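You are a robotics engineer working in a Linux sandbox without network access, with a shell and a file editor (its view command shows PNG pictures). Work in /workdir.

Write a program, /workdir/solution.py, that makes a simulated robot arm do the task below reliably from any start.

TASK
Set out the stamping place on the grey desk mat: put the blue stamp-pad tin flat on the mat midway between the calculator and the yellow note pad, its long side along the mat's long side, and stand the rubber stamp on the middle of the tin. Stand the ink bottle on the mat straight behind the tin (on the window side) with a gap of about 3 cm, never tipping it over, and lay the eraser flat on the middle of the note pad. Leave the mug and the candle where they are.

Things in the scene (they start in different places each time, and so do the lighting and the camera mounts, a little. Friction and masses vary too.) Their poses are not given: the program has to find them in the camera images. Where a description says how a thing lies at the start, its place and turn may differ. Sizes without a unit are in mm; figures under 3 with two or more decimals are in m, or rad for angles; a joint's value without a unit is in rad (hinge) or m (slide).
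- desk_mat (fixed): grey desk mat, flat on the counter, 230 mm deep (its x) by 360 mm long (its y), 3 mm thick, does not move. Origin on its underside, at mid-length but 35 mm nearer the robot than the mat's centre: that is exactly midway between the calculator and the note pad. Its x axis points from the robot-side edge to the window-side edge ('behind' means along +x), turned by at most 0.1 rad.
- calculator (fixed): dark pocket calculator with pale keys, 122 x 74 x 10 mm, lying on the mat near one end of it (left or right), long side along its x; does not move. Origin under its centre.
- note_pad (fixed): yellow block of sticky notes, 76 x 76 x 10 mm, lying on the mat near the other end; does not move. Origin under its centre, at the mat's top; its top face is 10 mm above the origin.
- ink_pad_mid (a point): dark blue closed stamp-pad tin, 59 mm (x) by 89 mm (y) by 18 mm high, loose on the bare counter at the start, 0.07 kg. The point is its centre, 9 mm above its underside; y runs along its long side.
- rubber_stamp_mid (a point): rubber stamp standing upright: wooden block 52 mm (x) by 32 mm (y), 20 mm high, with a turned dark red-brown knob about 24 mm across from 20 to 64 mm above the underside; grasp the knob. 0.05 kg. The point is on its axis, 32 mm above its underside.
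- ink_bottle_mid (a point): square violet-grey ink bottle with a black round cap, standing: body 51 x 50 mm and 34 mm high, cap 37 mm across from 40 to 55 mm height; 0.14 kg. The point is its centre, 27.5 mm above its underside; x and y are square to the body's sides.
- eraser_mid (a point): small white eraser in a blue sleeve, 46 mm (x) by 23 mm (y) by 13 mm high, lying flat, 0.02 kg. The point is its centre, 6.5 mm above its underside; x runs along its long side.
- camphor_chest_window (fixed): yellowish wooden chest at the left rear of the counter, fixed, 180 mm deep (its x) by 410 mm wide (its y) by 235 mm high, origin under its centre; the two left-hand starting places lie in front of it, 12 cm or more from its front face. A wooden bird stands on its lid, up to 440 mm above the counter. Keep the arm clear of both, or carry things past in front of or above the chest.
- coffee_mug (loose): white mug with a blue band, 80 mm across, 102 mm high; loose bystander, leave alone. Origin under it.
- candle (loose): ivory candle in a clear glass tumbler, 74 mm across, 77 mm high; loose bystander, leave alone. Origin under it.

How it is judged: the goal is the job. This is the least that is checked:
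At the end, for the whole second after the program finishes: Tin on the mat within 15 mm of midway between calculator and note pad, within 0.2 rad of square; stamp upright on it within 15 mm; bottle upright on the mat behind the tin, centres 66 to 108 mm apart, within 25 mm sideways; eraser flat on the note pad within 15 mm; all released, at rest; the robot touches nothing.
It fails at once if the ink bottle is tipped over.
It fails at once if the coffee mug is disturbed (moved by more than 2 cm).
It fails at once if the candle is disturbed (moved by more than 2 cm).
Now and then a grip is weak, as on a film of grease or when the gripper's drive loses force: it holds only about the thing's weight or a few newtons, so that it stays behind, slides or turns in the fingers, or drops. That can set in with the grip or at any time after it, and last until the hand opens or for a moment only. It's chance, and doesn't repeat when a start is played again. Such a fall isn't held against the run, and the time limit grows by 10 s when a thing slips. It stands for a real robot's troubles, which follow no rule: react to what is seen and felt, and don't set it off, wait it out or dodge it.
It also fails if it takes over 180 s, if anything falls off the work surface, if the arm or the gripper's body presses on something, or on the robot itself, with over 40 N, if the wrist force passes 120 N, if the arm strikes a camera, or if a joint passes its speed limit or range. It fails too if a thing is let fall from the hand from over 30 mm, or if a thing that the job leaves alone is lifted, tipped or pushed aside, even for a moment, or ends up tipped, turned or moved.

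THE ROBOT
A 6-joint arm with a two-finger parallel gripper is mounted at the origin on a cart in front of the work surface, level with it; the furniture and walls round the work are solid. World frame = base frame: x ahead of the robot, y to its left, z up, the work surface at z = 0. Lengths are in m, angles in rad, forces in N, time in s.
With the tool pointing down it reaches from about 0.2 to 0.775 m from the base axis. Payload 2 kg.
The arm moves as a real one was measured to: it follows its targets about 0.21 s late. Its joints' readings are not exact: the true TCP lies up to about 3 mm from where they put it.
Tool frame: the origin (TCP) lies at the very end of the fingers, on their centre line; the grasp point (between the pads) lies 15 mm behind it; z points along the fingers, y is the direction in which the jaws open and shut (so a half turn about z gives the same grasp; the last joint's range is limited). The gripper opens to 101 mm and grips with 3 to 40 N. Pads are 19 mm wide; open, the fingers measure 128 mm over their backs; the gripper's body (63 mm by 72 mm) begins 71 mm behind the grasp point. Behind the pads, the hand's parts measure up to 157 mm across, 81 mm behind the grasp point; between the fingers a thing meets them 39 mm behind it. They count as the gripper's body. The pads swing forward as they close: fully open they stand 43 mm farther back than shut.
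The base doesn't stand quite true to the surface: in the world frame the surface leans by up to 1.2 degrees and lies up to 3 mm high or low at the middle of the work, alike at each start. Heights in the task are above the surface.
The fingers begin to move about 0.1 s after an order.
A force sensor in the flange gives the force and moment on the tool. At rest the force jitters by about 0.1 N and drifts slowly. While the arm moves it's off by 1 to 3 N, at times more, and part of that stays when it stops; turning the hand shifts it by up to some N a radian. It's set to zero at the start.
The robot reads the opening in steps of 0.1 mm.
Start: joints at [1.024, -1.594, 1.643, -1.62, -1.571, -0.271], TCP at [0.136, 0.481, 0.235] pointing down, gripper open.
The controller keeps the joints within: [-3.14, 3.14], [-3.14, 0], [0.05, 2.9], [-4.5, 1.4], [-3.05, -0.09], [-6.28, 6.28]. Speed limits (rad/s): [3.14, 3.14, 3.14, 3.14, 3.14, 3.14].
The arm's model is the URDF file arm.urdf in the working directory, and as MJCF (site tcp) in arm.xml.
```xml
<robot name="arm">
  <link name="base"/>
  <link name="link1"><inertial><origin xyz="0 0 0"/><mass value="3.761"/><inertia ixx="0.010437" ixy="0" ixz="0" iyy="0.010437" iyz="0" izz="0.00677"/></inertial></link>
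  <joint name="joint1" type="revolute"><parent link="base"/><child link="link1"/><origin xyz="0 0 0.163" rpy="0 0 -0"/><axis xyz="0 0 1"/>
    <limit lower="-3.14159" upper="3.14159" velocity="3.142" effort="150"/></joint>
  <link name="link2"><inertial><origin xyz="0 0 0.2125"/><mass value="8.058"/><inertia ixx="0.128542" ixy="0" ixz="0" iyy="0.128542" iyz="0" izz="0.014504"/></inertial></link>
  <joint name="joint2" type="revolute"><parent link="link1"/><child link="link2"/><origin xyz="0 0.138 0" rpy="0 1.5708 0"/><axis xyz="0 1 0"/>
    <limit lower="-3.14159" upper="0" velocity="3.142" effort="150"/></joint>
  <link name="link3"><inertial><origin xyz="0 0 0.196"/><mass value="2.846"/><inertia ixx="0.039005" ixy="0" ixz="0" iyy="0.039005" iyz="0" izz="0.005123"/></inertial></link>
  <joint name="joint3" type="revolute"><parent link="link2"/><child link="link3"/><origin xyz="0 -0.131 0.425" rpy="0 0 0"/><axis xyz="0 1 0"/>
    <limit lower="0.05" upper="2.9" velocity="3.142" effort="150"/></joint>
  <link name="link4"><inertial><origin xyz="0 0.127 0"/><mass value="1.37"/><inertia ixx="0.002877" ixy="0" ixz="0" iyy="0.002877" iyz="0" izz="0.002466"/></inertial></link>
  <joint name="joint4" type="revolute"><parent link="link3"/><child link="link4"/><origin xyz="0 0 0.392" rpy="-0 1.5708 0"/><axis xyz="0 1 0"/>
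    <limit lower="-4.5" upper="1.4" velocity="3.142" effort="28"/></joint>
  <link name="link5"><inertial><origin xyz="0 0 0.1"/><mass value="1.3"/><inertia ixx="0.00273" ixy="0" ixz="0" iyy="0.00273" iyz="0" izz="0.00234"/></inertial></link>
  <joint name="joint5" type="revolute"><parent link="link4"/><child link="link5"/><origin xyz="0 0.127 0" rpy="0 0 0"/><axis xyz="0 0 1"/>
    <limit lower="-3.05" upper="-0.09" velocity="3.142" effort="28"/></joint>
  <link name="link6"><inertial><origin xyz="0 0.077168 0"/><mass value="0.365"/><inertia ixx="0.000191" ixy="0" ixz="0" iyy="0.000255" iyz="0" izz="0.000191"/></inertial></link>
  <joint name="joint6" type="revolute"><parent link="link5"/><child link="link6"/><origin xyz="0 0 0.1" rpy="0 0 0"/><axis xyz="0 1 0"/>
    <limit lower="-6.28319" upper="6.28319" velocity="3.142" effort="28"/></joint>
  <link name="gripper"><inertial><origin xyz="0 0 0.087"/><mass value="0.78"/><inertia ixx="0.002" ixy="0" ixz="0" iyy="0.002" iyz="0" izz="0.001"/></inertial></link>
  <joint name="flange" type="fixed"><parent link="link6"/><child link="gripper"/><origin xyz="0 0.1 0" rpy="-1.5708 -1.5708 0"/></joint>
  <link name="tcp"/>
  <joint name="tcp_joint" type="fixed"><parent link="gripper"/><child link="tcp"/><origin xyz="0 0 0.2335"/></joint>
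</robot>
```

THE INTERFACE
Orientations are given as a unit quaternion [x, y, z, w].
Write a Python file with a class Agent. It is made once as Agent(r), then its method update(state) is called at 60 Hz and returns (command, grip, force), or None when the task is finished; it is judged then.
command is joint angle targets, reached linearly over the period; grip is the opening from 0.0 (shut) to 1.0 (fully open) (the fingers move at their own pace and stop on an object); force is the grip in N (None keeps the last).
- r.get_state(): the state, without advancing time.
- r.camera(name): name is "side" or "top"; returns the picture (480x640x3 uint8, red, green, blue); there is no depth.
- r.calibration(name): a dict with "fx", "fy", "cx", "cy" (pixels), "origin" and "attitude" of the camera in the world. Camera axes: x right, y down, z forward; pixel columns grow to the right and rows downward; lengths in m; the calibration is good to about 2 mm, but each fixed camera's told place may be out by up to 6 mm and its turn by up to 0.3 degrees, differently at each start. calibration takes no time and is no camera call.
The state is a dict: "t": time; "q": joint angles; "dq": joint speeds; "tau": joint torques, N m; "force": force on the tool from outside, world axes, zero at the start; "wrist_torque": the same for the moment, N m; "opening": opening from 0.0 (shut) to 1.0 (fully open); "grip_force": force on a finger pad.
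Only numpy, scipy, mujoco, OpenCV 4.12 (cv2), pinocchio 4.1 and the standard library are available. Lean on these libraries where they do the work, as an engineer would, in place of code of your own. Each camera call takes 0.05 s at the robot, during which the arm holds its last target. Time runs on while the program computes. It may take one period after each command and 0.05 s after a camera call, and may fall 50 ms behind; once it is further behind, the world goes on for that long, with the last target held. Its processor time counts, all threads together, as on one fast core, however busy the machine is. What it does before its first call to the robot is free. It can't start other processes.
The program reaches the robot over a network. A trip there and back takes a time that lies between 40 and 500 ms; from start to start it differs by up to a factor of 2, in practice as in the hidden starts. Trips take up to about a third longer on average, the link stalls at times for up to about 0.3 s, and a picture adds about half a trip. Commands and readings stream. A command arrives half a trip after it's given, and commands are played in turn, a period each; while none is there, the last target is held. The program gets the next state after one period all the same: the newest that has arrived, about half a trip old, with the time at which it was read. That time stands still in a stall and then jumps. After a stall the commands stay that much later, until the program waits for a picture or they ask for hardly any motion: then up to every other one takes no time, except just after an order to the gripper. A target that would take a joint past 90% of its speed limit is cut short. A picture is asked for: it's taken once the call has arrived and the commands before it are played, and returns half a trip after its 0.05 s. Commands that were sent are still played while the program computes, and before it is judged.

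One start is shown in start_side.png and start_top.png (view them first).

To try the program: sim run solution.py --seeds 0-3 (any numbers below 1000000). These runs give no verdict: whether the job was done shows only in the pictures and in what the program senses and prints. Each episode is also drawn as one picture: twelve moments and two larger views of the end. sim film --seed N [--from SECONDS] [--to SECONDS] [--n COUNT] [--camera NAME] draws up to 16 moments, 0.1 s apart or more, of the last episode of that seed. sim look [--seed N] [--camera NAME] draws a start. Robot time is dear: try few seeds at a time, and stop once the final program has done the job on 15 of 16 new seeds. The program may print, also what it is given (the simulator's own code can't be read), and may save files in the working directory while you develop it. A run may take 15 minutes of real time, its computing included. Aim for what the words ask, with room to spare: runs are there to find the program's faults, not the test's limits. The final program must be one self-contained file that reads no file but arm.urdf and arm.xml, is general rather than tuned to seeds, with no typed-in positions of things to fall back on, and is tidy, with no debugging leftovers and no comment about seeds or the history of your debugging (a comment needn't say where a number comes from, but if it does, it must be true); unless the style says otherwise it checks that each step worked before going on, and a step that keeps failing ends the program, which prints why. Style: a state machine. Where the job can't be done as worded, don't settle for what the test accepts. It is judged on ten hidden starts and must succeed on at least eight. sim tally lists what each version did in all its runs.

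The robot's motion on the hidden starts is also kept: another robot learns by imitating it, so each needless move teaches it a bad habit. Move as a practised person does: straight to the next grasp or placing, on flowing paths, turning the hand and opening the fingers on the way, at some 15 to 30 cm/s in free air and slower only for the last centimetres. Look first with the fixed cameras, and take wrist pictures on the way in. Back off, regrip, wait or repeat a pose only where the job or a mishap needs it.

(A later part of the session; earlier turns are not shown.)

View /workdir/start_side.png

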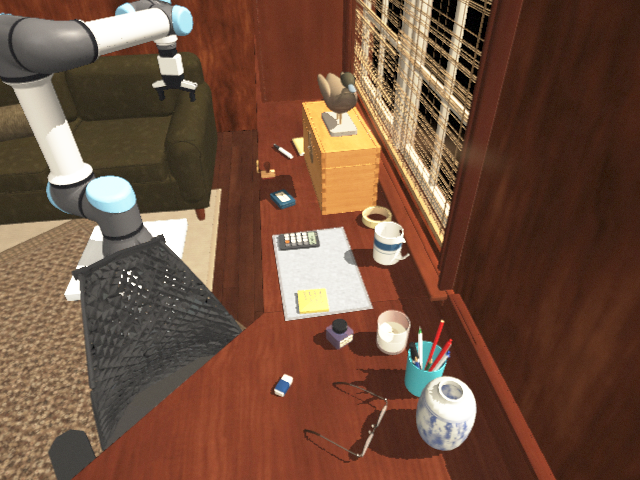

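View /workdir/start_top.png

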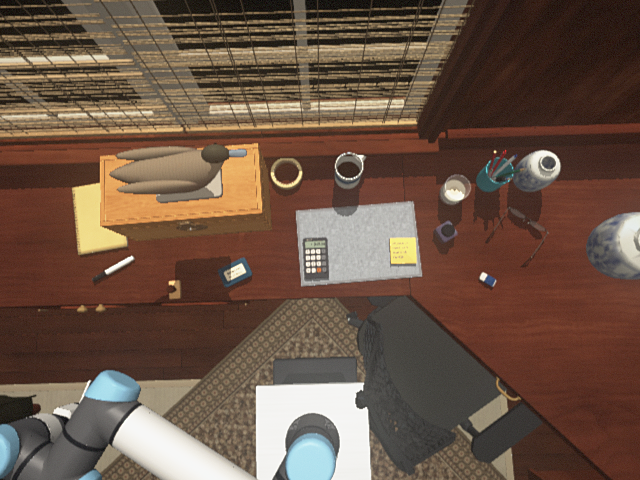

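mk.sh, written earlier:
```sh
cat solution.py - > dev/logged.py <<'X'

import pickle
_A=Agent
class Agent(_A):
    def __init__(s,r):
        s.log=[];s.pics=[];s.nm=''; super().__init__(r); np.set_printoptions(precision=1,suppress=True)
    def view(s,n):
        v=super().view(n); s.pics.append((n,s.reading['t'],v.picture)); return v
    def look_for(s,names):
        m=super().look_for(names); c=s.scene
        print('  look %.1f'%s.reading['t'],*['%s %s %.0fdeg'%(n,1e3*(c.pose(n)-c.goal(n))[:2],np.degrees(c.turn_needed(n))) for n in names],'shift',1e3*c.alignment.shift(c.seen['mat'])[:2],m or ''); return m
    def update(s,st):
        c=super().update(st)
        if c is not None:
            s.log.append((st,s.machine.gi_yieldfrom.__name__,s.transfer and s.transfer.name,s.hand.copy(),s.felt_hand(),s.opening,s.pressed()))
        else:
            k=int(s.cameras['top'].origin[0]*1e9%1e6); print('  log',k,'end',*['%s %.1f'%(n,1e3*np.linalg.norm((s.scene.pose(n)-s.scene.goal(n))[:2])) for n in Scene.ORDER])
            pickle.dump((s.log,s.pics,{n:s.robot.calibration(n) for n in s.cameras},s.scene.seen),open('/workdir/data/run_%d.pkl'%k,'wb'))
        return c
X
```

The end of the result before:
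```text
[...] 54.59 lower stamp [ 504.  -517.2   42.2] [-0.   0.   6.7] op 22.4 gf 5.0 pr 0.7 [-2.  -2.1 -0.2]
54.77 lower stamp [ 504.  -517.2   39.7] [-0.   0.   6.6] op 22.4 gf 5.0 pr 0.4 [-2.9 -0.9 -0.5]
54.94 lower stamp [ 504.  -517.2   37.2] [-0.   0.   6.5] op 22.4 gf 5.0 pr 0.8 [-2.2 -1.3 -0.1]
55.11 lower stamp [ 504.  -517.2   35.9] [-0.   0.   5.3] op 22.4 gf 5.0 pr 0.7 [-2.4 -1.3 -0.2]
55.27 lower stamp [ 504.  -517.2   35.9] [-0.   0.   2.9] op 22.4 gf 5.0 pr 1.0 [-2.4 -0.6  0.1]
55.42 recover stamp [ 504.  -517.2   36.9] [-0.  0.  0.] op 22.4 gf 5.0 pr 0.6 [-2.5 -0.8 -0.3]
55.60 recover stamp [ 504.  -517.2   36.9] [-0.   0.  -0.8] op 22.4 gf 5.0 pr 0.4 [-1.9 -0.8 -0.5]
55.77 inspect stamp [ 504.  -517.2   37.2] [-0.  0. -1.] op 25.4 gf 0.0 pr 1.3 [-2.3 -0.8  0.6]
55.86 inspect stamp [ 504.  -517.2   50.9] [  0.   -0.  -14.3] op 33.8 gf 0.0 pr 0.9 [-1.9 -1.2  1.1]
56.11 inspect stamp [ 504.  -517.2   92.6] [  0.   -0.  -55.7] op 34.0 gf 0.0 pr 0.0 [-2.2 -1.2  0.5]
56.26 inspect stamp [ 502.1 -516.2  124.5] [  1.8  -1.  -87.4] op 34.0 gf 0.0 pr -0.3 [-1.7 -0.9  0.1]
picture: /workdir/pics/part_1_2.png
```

```bash
cd /workdir; PYTHONPATH=dev python - <<'E'
from edlib import *
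e=Ed()
e.between('    def stand_up','    def lower','''    def stand_up(self):
        """The knob turns in the light grip; a slight press keeps the block's edge from sliding."""
        lying, hold = self.scene.pose("stamp"), self.transfer.hold
        half_block = (MODELS[self.scene.kind("stamp")].size[2] - 0.003) / 2
        edge, knob, knob_radius, press = -0.0125, 0.055, 0.0115, 0.006
        share = np.linspace(0, 1, 30)
        cos, sin = heading(share * np.pi / 2)
        along = edge + knob * cos - half_block * sin - hold.offset
        up = knob * sin + half_block * cos - knob_radius - press * share
        arc = self.hand + np.c_[np.outer(along, heading(lying[3])), up, np.zeros_like(up)]
        yield from self.follow(pace(np.vstack([self.hand, arc]), 0.02, 0.06),
                               lambda: not self.holding())
        yield from self.pause(0.3)
        return State.RECOVER

''')
e.rep('# lift a fallen stamp by its knob so that it swings upright',"# roll a fallen stamp upright over its block's edge")
e.rep('import dataclass, replace','import dataclass')
e.rep('width, height + 3]','width, height]')
e.rep('(MODELS[self.scene.kind("stamp")].size[2] - 0.003) / 2','MODELS[self.scene.kind("stamp")].size[2] / 2')
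e.save()
E
cat > dev/mkup.sh <<'E'
sh dev/mk.sh; cat dev/logged.py - > dev/uptest.py <<'X'

_B=Agent
class Agent(_B):
    """Test only: pushes the stamp onto its side, then its end, and stands it up."""
    def run(s):
        yield from s.survey()
        for turn,far in ((np.pi/2,.03),(0,.045)):
            q=s.scene.pose('stamp'); s.transfer=Transfer('stamp',HOLDS['stamp'][0],s.hand,.05,0)
            a=q[3]+turn; d=heading(a); d*=np.sign(d@(np.array([.43,-.5])-q[:2])); j=s.hand[3]+wrap(a-s.hand[3],np.pi); s.opening=0
            for w in (np.r_[q[:2]-.04*d,.13,j],np.r_[q[:2]-.04*d,q[2]+.05,j],np.r_[q[:2]+far*d,q[2]+.05,j]): yield from s.follow(pace(np.array([s.hand,w]),.02),lambda:False)
            yield from s.inspect(); print('pushed:',s.scene.kind('stamp'))
            for k in range(2):
                if not s.scene.fallen('stamp'): break
                s.transfer=plan_transfer(s.scene,'stamp',s.hand[3])
                if not s.transfer: print('no room'); return
                yield from s.reach()
                if (yield from s.grip()) is State.STAND_UP: yield from s.stand_up()
                yield from s.recover(); yield from s.inspect(); print('after:',s.scene.kind('stamp'))
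            if s.scene.fallen('stamp'): return
X
E
sh dev/mkup.sh; sim run dev/uptest.py --seeds 2 | grep -v look;  sim run dev/uptest.py --seeds 130 | grep -v look
```

```text
seed 2: ran (27.73 s, 0.91 s of it while the program computed)
  peaks (forces smoothed over 0.04 s; joint_speed as a share of its limit): {'wrist_N': 3.62, 'joint_speed': 0.65}
  printed:
    pushed: stamp on side
    after: stamp on end
    after: stamp on end
      log 899156 end tin 269.9 bottle 601.1 eraser 356.3 stamp 669.9
seed 2 drawn, picture: /workdir/pics/film_36_2.png
1 run
seed 130: ran (23.51 s, 0.92 s of it while the program computed)
  peaks (forces smoothed over 0.04 s; joint_speed as a share of its limit): {'wrist_N': 1.66, 'joint_speed': 0.68}
  printed:
    pushed: stamp on side
    after: stamp on end
    At 19.5 s the fingers did not close on the stamp as they should.
    after: stamp on side
      log 874105 end tin 290.2 bottle 473.7 eraser 131.5 stamp 669.9
seed 130 drawn, picture: /workdir/pics/film_37_130.png
1 run
```

```bash
cd /workdir; python - <<'E'
import pickle,cv2,numpy as np,sys
sys.path[:0]=['.']
from solution import *
T=[]
for k in (899156,874105):
    log,pics,cal,seen=pickle.load(open(f'data/run_{k}.pkl','rb'))
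    c=Camera(cal['top']).project(seen['stamp'][:3])
    T.append(np.hstack([cv2.resize(cv2.getRectSubPix(p[2],(70,70),tuple(c))[...,::-1],None,fx=8,fy=8,interpolation=cv2.INTER_CUBIC) for p in pics[2:5]]))
cv2.imwrite('pics/a.png',np.vstack(T))
E
python dev/lg.py 899156 12.5 16 8; python dev/lg.py 874105 10.5 14 8
```

View /workdir/pics/a.png

```text
12.62 grip stamp [ 452.4 -428.7   -3.9] [-0.   0.   1.7] op 43.0 gf 0.0 pr -0.1 [ 0.1 -0.4 -0. ]
12.78 stand_up stamp [ 452.3 -428.8   -3.7] [-0.   0.1  0.2] op 23.0 gf 4.7 pr 1.7 [-0.1  0.4  1.9]
12.90 stand_up stamp [ 452.1 -430.8    2.4] [ 0.3  2.1 -6. ] op 22.8 gf 5.4 pr 2.3 [-1.   0.9  3.3]
13.04 stand_up stamp [ 451.6 -434.4   11. ] [  0.7   5.7 -14.7] op 22.8 gf 5.5 pr 1.9 [-1.   1.1  3.7]
13.17 stand_up stamp [ 451.1 -439.    17.7] [  1.2  10.1 -20.8] op 22.8 gf 5.2 pr -1.6 [-0.2 -0.1  0.5]
13.30 stand_up stamp [ 450.4 -444.5   23.5] [  1.7  14.  -22.1] op 22.8 gf 5.1 pr -1.7 [-0.1  0.6 -0.4]
13.44 stand_up stamp [ 449.6 -450.8   28.4] [  2.2  17.1 -19.8] op 22.8 gf 5.1 pr -1.3 [-0.   0.2 -0.9]
13.57 stand_up stamp [ 448.7 -457.8   32.3] [  2.5  19.9 -17. ] op 22.8 gf 5.1 pr -1.0 [ 0.2  0.1 -1.2]
13.69 stand_up stamp [ 447.8 -465.2   35.1] [  2.9  23.  -14.5] op 22.8 gf 5.1 pr -0.3 [ 0.6  0.1 -0.9]
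13.83 stand_up stamp [ 446.8 -473.    36.8] [  3.1  24.5 -10.6] op 22.8 gf 5.1 pr 0.2 [ 0.4 -0.1 -0.6]
13.97 stand_up stamp [ 445.8 -481.    37.4] [ 3.2 25.3 -6.7] op 22.8 gf 5.1 pr -0.0 [ 0.1  0.6 -0.8]
14.10 stand_up stamp [ 444.8 -488.9   37. ] [ 3.4 26.5 -3.3] op 22.8 gf 5.1 pr 0.3 [ 0.8  0.1 -0.4]
14.22 stand_up stamp [ 443.9 -496.3   36.2] [ 3.4 26.8 -0.5] op 22.8 gf 5.1 pr -0.2 [-0.1  0.4 -0.7]
14.38 stand_up stamp [ 443.4 -500.4   34.8] [ 2.8 22.   2. ] op 22.8 gf 5.1 pr 0.2 [ 0.6 -0.3 -0.3]
14.50 stand_up stamp [ 443.2 -501.6   33.8] [ 2.  15.8  3.1] op 22.8 gf 5.1 pr -0.1 [ 0.1 -0.2 -0.6]
14.62 stand_up stamp [ 443.3 -500.7   33.6] [1.1 8.4 2.8] op 22.8 gf 5.1 pr 0.3 [ 0.2  0.6 -0.2]
14.77 stand_up stamp [ 443.3 -500.7   33.6] [0.3 2.6 1.6] op 22.8 gf 5.1 pr -0.2 [-0.   0.6 -0.7]
14.91 stand_up stamp [ 443.3 -500.7   33.6] [-0.   0.4  0.5] op 22.8 gf 5.1 pr 0.1 [-0.   0.1 -0.4]
15.03 recover stamp [ 443.3 -500.7   34.1] [-0.   0.1 -0.3] op 22.8 gf 5.1 pr -0.1 [-0.2  0.4 -0.5]
15.17 recover stamp [ 443.3 -500.7   34.1] [-0.   0.  -0.4] op 22.8 gf 5.1 pr 0.1 [-0.3  0.7 -0.3]
15.29 inspect stamp [ 443.3 -500.7   34.7] [-0.   0.  -0.9] op 28.8 gf 0.0 pr 0.6 [-0.2  0.4  0.4]
15.43 inspect stamp [ 443.3 -500.7   48. ] [  0.   0. -14.] op 34.0 gf 0.0 pr 0.3 [0.1 0.5 0.3]
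15.57 inspect stamp [ 443.3 -500.7   79.8] [ -0.    0.  -45.8] op 34.0 gf 0.0 pr 0.2 [0.  1.1 0.4]
15.71 inspect stamp [ 443.3 -500.5  113.8] [ -0.1  -0.  -77.2] op 34.0 gf 0.0 pr -0.7 [ 0.3 -0.2 -0.7]
15.84 inspect stamp [ 442.7 -492.   125.6] [  0.5  -8.6 -74.8] op 34.0 gf 0.0 pr 0.1 [-0.2  0.1 -0.5]
15.97 inspect stamp [ 440.8 -465.   126.9] [  2.7 -36.1 -50.3] op 34.0 gf 0.0 pr 0.8 [ 1.  -0.9  0.4]
10.58 reach stamp [ 392.3 -519.9    4.1] [ 0.1 -0.3 58.9] op 48.0 gf 0.0 pr 0.1 [-1.3  4.6  1.1]
10.73 reach stamp [ 392.3 -519.9   -3. ] [ 0.1 -0.3 38.5] op 48.0 gf 0.0 pr 0.1 [-0.6  5.2  1.1]
10.87 reach stamp [ 392.3 -519.9   -4. ] [ 0.1 -0.1 20.8] op 48.0 gf 0.0 pr -0.1 [-1.4  5.2  0.4]
11.00 grip stamp [ 392.3 -519.9   -4. ] [ 0.  -0.   8.7] op 48.0 gf 0.0 pr -0.6 [-1.   4.7 -0.1]
11.13 grip stamp [ 392.3 -519.9   -4. ] [-0.   0.1  2.8] op 48.0 gf 0.0 pr -0.1 [-1.5  5.7  0.5]
11.27 grip stamp [ 392.3 -519.9   -4. ] [-0.   0.   0.8] op 36.6 gf 0.0 pr 0.1 [-1.1  5.   0.6]
11.38 stand_up stamp [ 392.4 -519.8   -3.6] [-0.1 -0.  -0.1] op 22.7 gf 6.0 pr 0.9 [-1.1  5.   1.6]
11.53 stand_up stamp [ 394.6 -518.6    3.7] [-2.3 -1.3 -7.5] op 22.7 gf 5.2 pr 1.0 [-1.4  4.7  2.5]
11.66 stand_up stamp [ 397.8 -516.9   11.8] [ -5.5  -3.  -15.6] op 23.1 gf 2.3 pr -0.6 [-0.8  4.8  0.8]
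11.80 stand_up stamp [ 401.9 -514.6   18.3] [ -8.9  -4.7 -19.6] op 23.1 gf 2.2 pr -0.8 [-0.7  5.1 -0.1]
11.93 stand_up stamp [ 406.9 -511.9   24.1] [-11.6  -6.3 -18.7] op 23.1 gf 2.2 pr -0.2 [-1.5  4.9 -0.1]
12.06 stand_up stamp [ 412.6 -508.9   28.8] [-14.2  -7.8 -17. ] op 23.1 gf 2.2 pr -0.3 [-0.4  4.1 -0.3]
12.20 stand_up stamp [ 418.8 -505.5   32.6] [-16.   -8.8 -13.9] op 23.1 gf 2.2 pr 0.1 [-1.5  5.2  0.2]
12.33 stand_up stamp [ 425.4 -501.8   35.3] [-17.7  -9.7 -11.1] op 22.8 gf 4.8 pr -0.0 [-0.8  4.1  0.2]
12.47 stand_up stamp [ 432.4 -498.1   36.9] [-18.9 -10.3  -8. ] op 22.8 gf 4.8 pr -0.0 [-1.2  4.8 -0.2]
12.60 stand_up stamp [ 439.4 -494.2   37.3] [-19.7 -10.8  -4.8] op 22.8 gf 4.8 pr -0.5 [-0.8  5.4 -0.9]
12.73 stand_up stamp [ 446.4 -490.4   36.9] [-20.1 -11.   -1.9] op 22.8 gf 4.8 pr -0.3 [-1.6  4.9 -0.7]
12.87 stand_up stamp [ 452.8 -487.    36. ] [-19.6 -10.7   0.5] op 22.8 gf 4.8 pr 0.2 [-0.8  4.8 -0.1]
12.98 stand_up stamp [ 456.  -485.2   34.6] [-16.7  -9.1   2.3] op 22.8 gf 4.8 pr 0.1 [-1.1  5.1  0.1]
13.13 stand_up stamp [ 456.6 -484.8   33.6] [-9.6 -5.3  2.9] op 22.8 gf 4.8 pr -0.2 [-1.7  4.8 -0.1]
13.27 stand_up stamp [ 456.  -485.2   33.5] [-3.7 -2.   2. ] op 22.8 gf 4.8 pr -0.4 [-0.8  4.6 -0.2]
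13.40 stand_up stamp [ 456.  -485.2   33.5] [-0.8 -0.4  0.9] op 22.8 gf 4.8 pr -0.5 [-1.5  5.2 -0.3]
13.53 stand_up stamp [ 456.  -485.2   33.5] [-0.1  0.   0.2] op 22.8 gf 4.8 pr -0.5 [-1.2  4.5 -0.3]
13.67 recover stamp [ 456.  -485.2   33.8] [-0.   0.  -0.2] op 22.8 gf 4.8 pr -0.1 [-1.5  5.   0. ]
13.79 recover stamp [ 456.  -485.2   33.8] [-0.   0.  -0.2] op 22.8 gf 4.8 pr -0.1 [-1.5  5.1  0.1]
13.93 inspect stamp [ 456.  -485.2   38.3] [ 0.   0.  -4.6] op 34.0 gf 0.0 pr 0.1 [-1.3  4.8  0.6]
```

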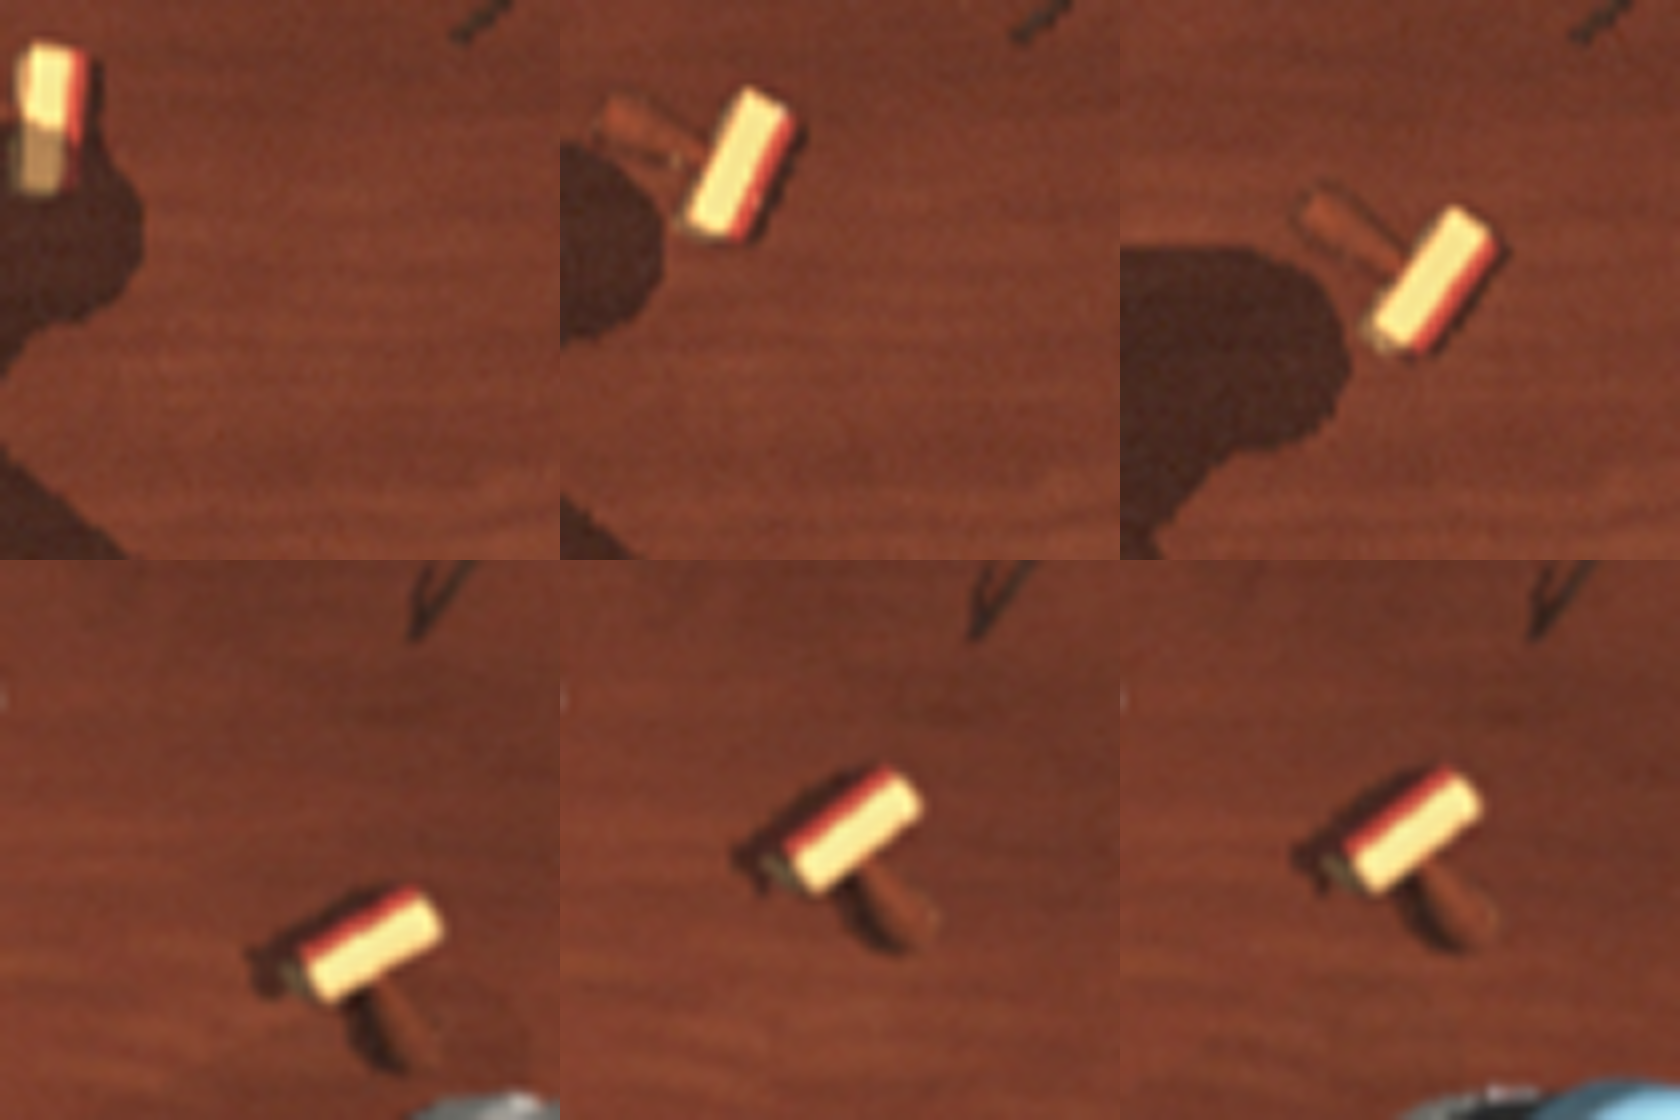

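```bash
cd /workdir; PYTHONPATH=dev python - <<'E'
from edlib import *
e=Ed()
e.between('    def stand_up','    def lower','''    def stand_up(self):
        hanging = replace(self.transfer.hold, tip_height=0.044)
        self.refuge = hanging.hand(self.scene.pose("stamp"), self.hand[3])
        route = np.array([self.hand, self.refuge + [0, 0, 0.02, 0]])
        yield from self.follow(pace(route, 0.02, 0.08), lambda: not self.holding())
        return State.LOWER

''')
e.rep("# roll a fallen stamp upright over its block's edge",'# lift a fallen stamp lightly by its tip so that it swings upright')
e.rep('import dataclass\n','import dataclass, replace\n')
e.rep('5.0, np.pi / 2, 0.044','3.0, np.pi / 2, 0.049')
e.rep('5.0, np.pi / 2, 0.040','3.0, np.pi / 2, 0.046')
e.rep('if best_score > View.GOOD_SCORE - leniency:','''settled = best_kind == name and np.linalg.norm(best_pose[:2] - xy) < 0.01
            if settled and best_score > View.GOOD_SCORE - leniency:''')
e.save()
E
sed -i 's/is State.STAND_UP: yield from s.stand_up()/is State.STAND_UP: yield from s.stand_up(); yield from s.lower()/' dev/mkup.sh; sh dev/mkup.sh; sim run dev/uptest.py --seeds 2 | grep -v look;  sim run dev/uptest.py --seeds 130 | grep -v look
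```

```text
seed 2: ran (27.97 s, 2.01 s of it while the program computed)
  peaks (forces smoothed over 0.04 s; joint_speed as a share of its limit): {'wrist_N': 3.52, 'joint_speed': 0.66}
  printed:
    pushed: stamp on side
    after: stamp on side
    after: stamp on side
      log 899156 end tin 270.0 bottle 601.1 eraser 356.3 stamp 542.2
seed 2 drawn, picture: /workdir/pics/film_38_2.png
1 run
seed 130: ran (39.05 s, 1.68 s of it while the program computed)
  peaks (forces smoothed over 0.04 s; joint_speed as a share of its limit): {'wrist_N': 7.77, 'joint_speed': 0.69}
  printed:
    pushed: stamp on side
    after: stamp
    pushed: stamp on end
    At 27.5 s the fingers did not close on the stamp as they should.
    after: stamp on end
    At 34.6 s the fingers did not close on the stamp as they should.
    after: stamp on end
      log 874105 end tin 290.2 bottle 473.7 eraser 131.5 stamp 777.2
seed 130 drawn, picture: /workdir/pics/film_39_130.png
1 run
```

```bash
cd /workdir; python dev/lg.py 899156 12.8 17 10 | cut -c1-110; python dev/lg.py 899156 20 25 12| cut -c1-110; echo; python dev/lg.py 874105 11.3 16 14| cut -c1-110;  python dev/lg.py 874105 26.9 27.7 6| cut -c1-110; python - <<'E'
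import pickle,cv2,numpy as np,sys
sys.path[:0]=['.']
from solution import *
T=[]
for k in (899156,874105):
    log,pics,cal,seen=pickle.load(open(f'data/run_{k}.pkl','rb'))
    C=Camera(cal['top']); c=C.project(seen['stamp'][:3])
    im=cv2.resize(cv2.getRectSubPix(pics[-1][2],(61,61),tuple(c))[...,::-1],None,fx=10,fy=10,interpolation=cv2.INTER_CUBIC)
    for p,_ in MODELS['stamp on side' if k==899156 else 'stamp on end'].parts: cv2.polylines(im,[cv2.convexHull(((C.project(transform(p,seen['stamp']))-c)*10+305).astype('i4'))],True,(0,255,0))
    T.append(im)
cv2.imwrite('pics/a.png',np.hstack(T))
E
```

View /workdir/pics/a.png

```text
12.89 stand_up stamp [ 452.4 -423.8    3.8] [ 0.  -0.  -7.4] op 22.8 gf 4.3 pr 2.3 [-0.8  1.1  3.3]
13.07 stand_up stamp [ 452.4 -423.8   19.2] [  0.1  -0.  -22.9] op 22.8 gf 4.3 pr 0.9 [-0.6  0.7  2.9]
13.22 stand_up stamp [ 452.4 -423.8   32.6] [ -0.1   0.1 -34. ] op 22.8 gf 4.1 pr -2.7 [-0.1 -0.4 -1.1]
13.38 stand_up stamp [ 452.4 -423.8   45.9] [ -0.    0.  -36.4] op 22.8 gf 4.1 pr -1.7 [-0.1 -0.8 -1.2]
13.56 stand_up stamp [ 452.4 -423.8   55.1] [  0.  -0. -32.] op 22.8 gf 4.1 pr -0.7 [ 0.2  0.2 -1. ]
13.72 stand_up stamp [ 452.4 -423.8   58.9] [  0.   -0.  -23.2] op 22.8 gf 4.1 pr -0.4 [-0.1 -0.4 -1. ]
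13.88 stand_up stamp [ 452.4 -423.8   58.1] [  0.1  -0.1 -10.4] op 22.8 gf 4.1 pr 0.3 [ 0.1  0.3 -0.5]
14.06 lower stamp [ 452.4 -423.8   55.6] [ 0.  -0.  -0.3] op 22.8 gf 4.1 pr 0.1 [ 0.3 -0.2 -0.7]
14.22 lower stamp [ 452.4 -423.8   53.1] [ 0.  -0.   4.6] op 22.8 gf 4.1 pr 0.0 [ 0.6  0.2 -0.7]
14.38 lower stamp [ 452.4 -423.8   50.6] [0.  0.  6.4] op 22.8 gf 4.1 pr 0.3 [ 0.6 -0.2 -0.5]
14.55 lower stamp [ 452.4 -423.8   48.1] [-0.   0.   6.8] op 22.8 gf 4.1 pr 0.1 [ 0.   0.2 -0.6]
14.72 lower stamp [ 452.4 -423.8   45.6] [-0.   0.   6.7] op 22.8 gf 4.1 pr 0.4 [ 0.5 -0.1 -0.3]
14.90 lower stamp [ 452.4 -423.8   43.1] [-0.   0.   6.6] op 22.8 gf 4.1 pr 0.6 [ 0.2  0.1 -0.2]
15.05 lower stamp [ 452.4 -423.8   40.6] [-0.   0.   6.9] op 22.8 gf 4.1 pr 0.8 [0.  0.6 0. ]
15.22 lower stamp [ 452.4 -423.8   38.1] [-0.   0.   6.7] op 22.8 gf 4.1 pr 0.6 [ 0.1  0.1 -0.1]
15.38 lower stamp [ 452.4 -423.8   38.1] [-0.   0.   4.4] op 22.8 gf 4.1 pr 0.9 [0.4 0.5 0.1]
15.57 lower stamp [ 452.4 -423.8   38.1] [-0.   0.   1.7] op 22.8 gf 4.1 pr 1.3 [-0.2  0.8  0.6]
15.72 recover stamp [ 452.4 -423.8   39.1] [-0.   0.  -0.5] op 22.8 gf 4.1 pr 0.8 [-0.1 -0.2  0. ]
15.90 recover stamp [ 452.4 -423.8   39.1] [-0.   0.  -0.9] op 22.8 gf 4.1 pr 0.5 [-0.   0.6 -0.2]
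16.07 inspect stamp [ 452.4 -423.8   42.1] [ 0.  -0.  -3.3] op 34.0 gf 0.0 pr 1.0 [-0.3  0.3  0.8]
16.21 inspect stamp [ 452.4 -423.8   71.1] [ -0.   -0.  -32.1] op 34.0 gf 0.0 pr 0.2 [0.1 0.2 0.6]
16.40 inspect stamp [ 452.3 -423.8  116.6] [  0.    0.1 -76.5] op 34.0 gf 0.0 pr -0.9 [ 0.5 -0.  -0.6]
16.54 inspect stamp [ 441.8 -423.8  132. ] [ 10.5   0.2 -81.1] op 34.0 gf 0.0 pr -0.2 [ 0.1 -0.6 -0.8]
16.73 inspect stamp [ 405.3 -423.8  130. ] [ 47.5  -0.5 -42.3] op 34.0 gf 0.0 pr 0.4 [-0.8 -0.9 -0.5]
16.79 inspect stamp [ 355.5 -423.8  129.8] [ 97.   -0.7 -27.7] op 34.0 gf 0.0 pr 0.3 [ 0.4 -0.6  0.1]
20.08 reach stamp [ 458.4 -414.5   -3.8] [ 0.2 -0.4 50.1] op 48.0 gf 0.0 pr -0.3 [-0.3 -0.7  0. ]
20.29 grip stamp [ 458.4 -414.5   -3.8] [ 0.1 -0.1 19.3] op 48.0 gf 0.0 pr -0.5 [-0.3 -1.1 -0.2]
20.50 grip stamp [ 458.4 -414.5   -3.8] [-0.   0.   4.2] op 48.0 gf 0.0 pr -0.4 [ 0.1  0.  -0.1]
20.69 grip stamp [ 458.4 -414.5   -3.8] [-0.   0.   0.7] op 28.2 gf 0.2 pr -0.4 [ 0.  -0.1 -0. ]
20.87 stand_up stamp [ 458.4 -414.5    5.7] [ 0.1 -0.  -9.2] op 22.8 gf 4.1 pr 1.6 [-0.6  0.2  2.9]
21.07 stand_up stamp [ 458.4 -414.5   23.3] [  0.1  -0.  -26.9] op 22.8 gf 4.1 pr 0.9 [-0.5  1.   3.4]
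21.29 stand_up stamp [ 458.4 -414.5   39.3] [ -0.1   0.1 -39.9] op 22.8 gf 3.9 pr -2.9 [ 0.  -0.  -1.1]
21.48 stand_up stamp [ 458.4 -414.5   53.3] [  0.   -0.  -40.9] op 22.8 gf 4.0 pr -0.9 [-0.  -0.6 -0.3]
21.70 stand_up stamp [ 458.4 -414.5   58.7] [  0.   -0.  -28.4] op 22.8 gf 4.0 pr 0.1 [-0.3 -0.7 -0.1]
21.90 lower stamp [ 458.4 -414.5   57.9] [  0.1  -0.1 -12.3] op 22.8 gf 4.0 pr 0.4 [ 0.2 -1.1 -0. ]
22.08 lower stamp [ 458.4 -414.5   54.9] [ 0.1 -0.1 -0.3] op 22.8 gf 4.0 pr -0.2 [ 0.6 -0.5 -0.7]
22.28 lower stamp [ 458.4 -414.5   51.9] [ 0.  -0.   5.9] op 22.8 gf 4.0 pr 0.4 [-0.1  0.1 -0.1]
22.49 lower stamp [ 458.4 -414.5   48.9] [-0.   0.   7.2] op 22.8 gf 4.0 pr 0.1 [-0.4 -0.9 -0.3]
22.68 lower stamp [ 458.4 -414.5   45.9] [-0.   0.   7.6] op 22.8 gf 4.0 pr 0.4 [-0.2 -0.4 -0.1]
22.89 lower stamp [ 458.4 -414.5   42.9] [-0.   0.   7.5] op 22.8 gf 4.0 pr 0.6 [-0.2 -0.7  0.1]
23.10 lower stamp [ 458.4 -414.5   39.9] [-0.   0.   7.4] op 22.8 gf 4.0 pr 0.7 [-0.3 -0.3  0.2]
23.29 lower stamp [ 458.4 -414.5   38.2] [-0.   0.   6.2] op 22.8 gf 4.0 pr 1.0 [-0.4 -0.3  0.6]
23.50 lower stamp [ 458.4 -414.5   38.2] [-0.   0.   3.1] op 22.8 gf 4.0 pr 1.1 [-0.7 -0.9  0.7]
23.70 recover stamp [ 458.4 -414.5   39.1] [-0.   0.1 -0.3] op 22.8 gf 4.0 pr 0.7 [-0.2 -0.4  0.3]
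23.89 recover stamp [ 458.4 -414.5   39.1] [-0.   0.  -0.9] op 22.8 gf 4.0 pr 1.0 [-0.2 -0.7  0.5]
24.09 inspect stamp [ 458.4 -414.5   43.6] [ 0.  -0.  -4.8] op 34.0 gf 0.0 pr 0.7 [-0.2 -0.2  0.9]
24.30 inspect stamp [ 458.4 -414.5   84.9] [  0.    0.  -45.8] op 34.0 gf 0.0 pr 0.2 [ 0.  -0.3  0.8]
24.49 inspect stamp [ 456.3 -414.5  127.7] [  2.    0.2 -84. ] op 34.0 gf 0.0 pr -1.0 [ 0.2 -0.6 -0.8]
24.69 inspect stamp [ 425.1 -414.5  131.2] [ 33.4  -0.2 -57. ] op 34.0 gf 0.0 pr -0.6 [-0.5 -1.3 -1.3]
24.90 inspect stamp [ 365.9 -414.5  129.8] [ 90.2  -0.6 -13.8] op 34.0 gf 0.0 pr 0.8 [1.  0.  0.6]

11.45 stand_up stamp [ 387.9 -522.3   -3.3] [ 0.  -0.1 -0.4] op 22.2 gf 3.4 pr 1.0 [-0.9  4.6  1.9]
11.68 stand_up stamp [ 387.9 -522.3   16.5] [  0.   -0.1 -20.2] op 22.2 gf 3.4 pr 0.2 [-0.8  4.8  2.1]
11.92 stand_up stamp [ 387.9 -522.3   35.1] [ -0.    0.1 -30.6] op 22.2 gf 3.2 pr -1.0 [-1.2  4.8 -0.4]
12.15 stand_up stamp [ 387.9 -522.3   52.4] [  0.   -0.  -29.5] op 22.1 gf 2.7 pr -0.1 [-0.4  5.6 -0.1]
12.38 stand_up stamp [ 387.9 -522.3   58.8] [  0.   -0.1 -18. ] op 21.8 gf 2.6 pr -0.3 [-1.1  4.7 -0.5]
12.62 lower stamp [ 387.9 -522.3   57. ] [ 0.  -0.1 -2.8] op 20.3 gf 2.5 pr -0.3 [-0.3  5.4 -0.8]
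12.85 lower stamp [ 387.9 -522.3   53.5] [ 0.  -0.1  4.1] op 20.2 gf 2.5 pr -0.3 [-1.2  4.9 -0.7]
13.07 lower stamp [ 387.9 -522.3   50. ] [-0.   0.   5.6] op 20.2 gf 2.5 pr 0.8 [-0.8  5.   0.4]
13.32 lower stamp [ 387.9 -522.3   46.5] [-0.   0.   5.7] op 20.2 gf 2.5 pr 0.5 [-0.8  4.5  0.1]
13.53 lower stamp [ 387.9 -522.3   43. ] [-0.  0.  6.] op 20.2 gf 2.5 pr 0.4 [-0.9  4.6  0. ]
13.78 recover stamp [ 387.9 -522.3   46.8] [-0.1 -0.2 -1. ] op 20.2 gf 2.3 pr 6.3 [-2.7  6.3  5.9]
14.02 recover stamp [ 387.9 -522.3   46.8] [-0.1  0.  -2.6] op 24.2 gf 0.1 pr 0.7 [-1.   5.2  0.3]
14.25 inspect stamp [ 387.9 -522.3   70.9] [ -0.    0.  -24.4] op 34.0 gf 0.1 pr 0.2 [-0.6  5.1  0.2]
14.48 inspect stamp [ 387.9 -521.9  128.9] [ -0.1  -0.2 -75.9] op 34.0 gf 0.0 pr -0.5 [-0.8  4.7 -0.9]
14.71 inspect stamp [ 385.7 -491.6  138.7] [  2.4 -31.1 -45.4] op 34.0 gf 0.0 pr 1.4 [-0.6  4.9  0.9]
14.94 inspect stamp [ 380.8 -422.7  135.3] [  6.6 -91.3  -5. ] op 34.0 gf 0.0 pr -0.2 [-0.9  4.1  0.4]
15.18 inspect stamp [ 376.2 -357.5  133.9] [   8.1 -107.1    2.3] op 34.0 gf 0.0 pr 0.7 [-1.1  3.8  1.7]
15.42 inspect stamp [ 371.6 -292.4  132.5] [   8.4 -107.6    3. ] op 34.0 gf 0.0 pr 0.1 [-0.2  4.3  0.7]
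15.65 inspect stamp [ 367.  -227.9  131.1] [   8.5 -106.8    3.1] op 34.0 gf 0.0 pr 0.0 [-0.3  4.2  0.2]
15.88 inspect stamp [ 365.  -199.1  130.1] [  6.  -70.3   2.6] op 34.0 gf 0.0 pr -0.2 [-0.9  4.3  0.3]
26.97 grip stamp [ 402.6 -533.4   -4.3] [0.1 0.1 0.2] op 31.6 gf 4.6 pr 2.5 [0.4 3.4 3.5]
27.07 grip stamp [ 402.6 -533.4   -4.3] [0.1 0.1 0.2] op 31.6 gf 4.6 pr 2.6 [0.4 3.2 3.5]
27.18 grip stamp [ 402.6 -533.4   -4.3] [0.  0.1 0.2] op 31.6 gf 4.6 pr 2.5 [0.5 3.1 3.5]
27.28 grip stamp [ 402.6 -533.4   -4.3] [0.1 0.1 0.2] op 31.6 gf 4.6 pr 2.5 [0.6 3.2 3.5]
27.38 grip stamp [ 402.6 -533.4   -4.3] [0.  0.1 0.2] op 31.6 gf 4.6 pr 2.5 [0.6 3.5 3.5]
27.48 grip stamp [ 402.6 -533.4   -4.3] [0.  0.1 0.2] op 31.6 gf 4.6 pr 2.6 [0.7 3.3 3.6]
27.58 recover stamp [ 402.6 -533.4   -4.1] [0.  0.1 0. ] op 31.6 gf 4.6 pr 2.7 [0.7 3.3 3.6]
27.66 recover stamp [ 402.6 -533.4   -4.1] [ 0.   0.1 -0. ] op 31.6 gf 4.6 pr 2.5 [0.6 3.5 3.5]
```

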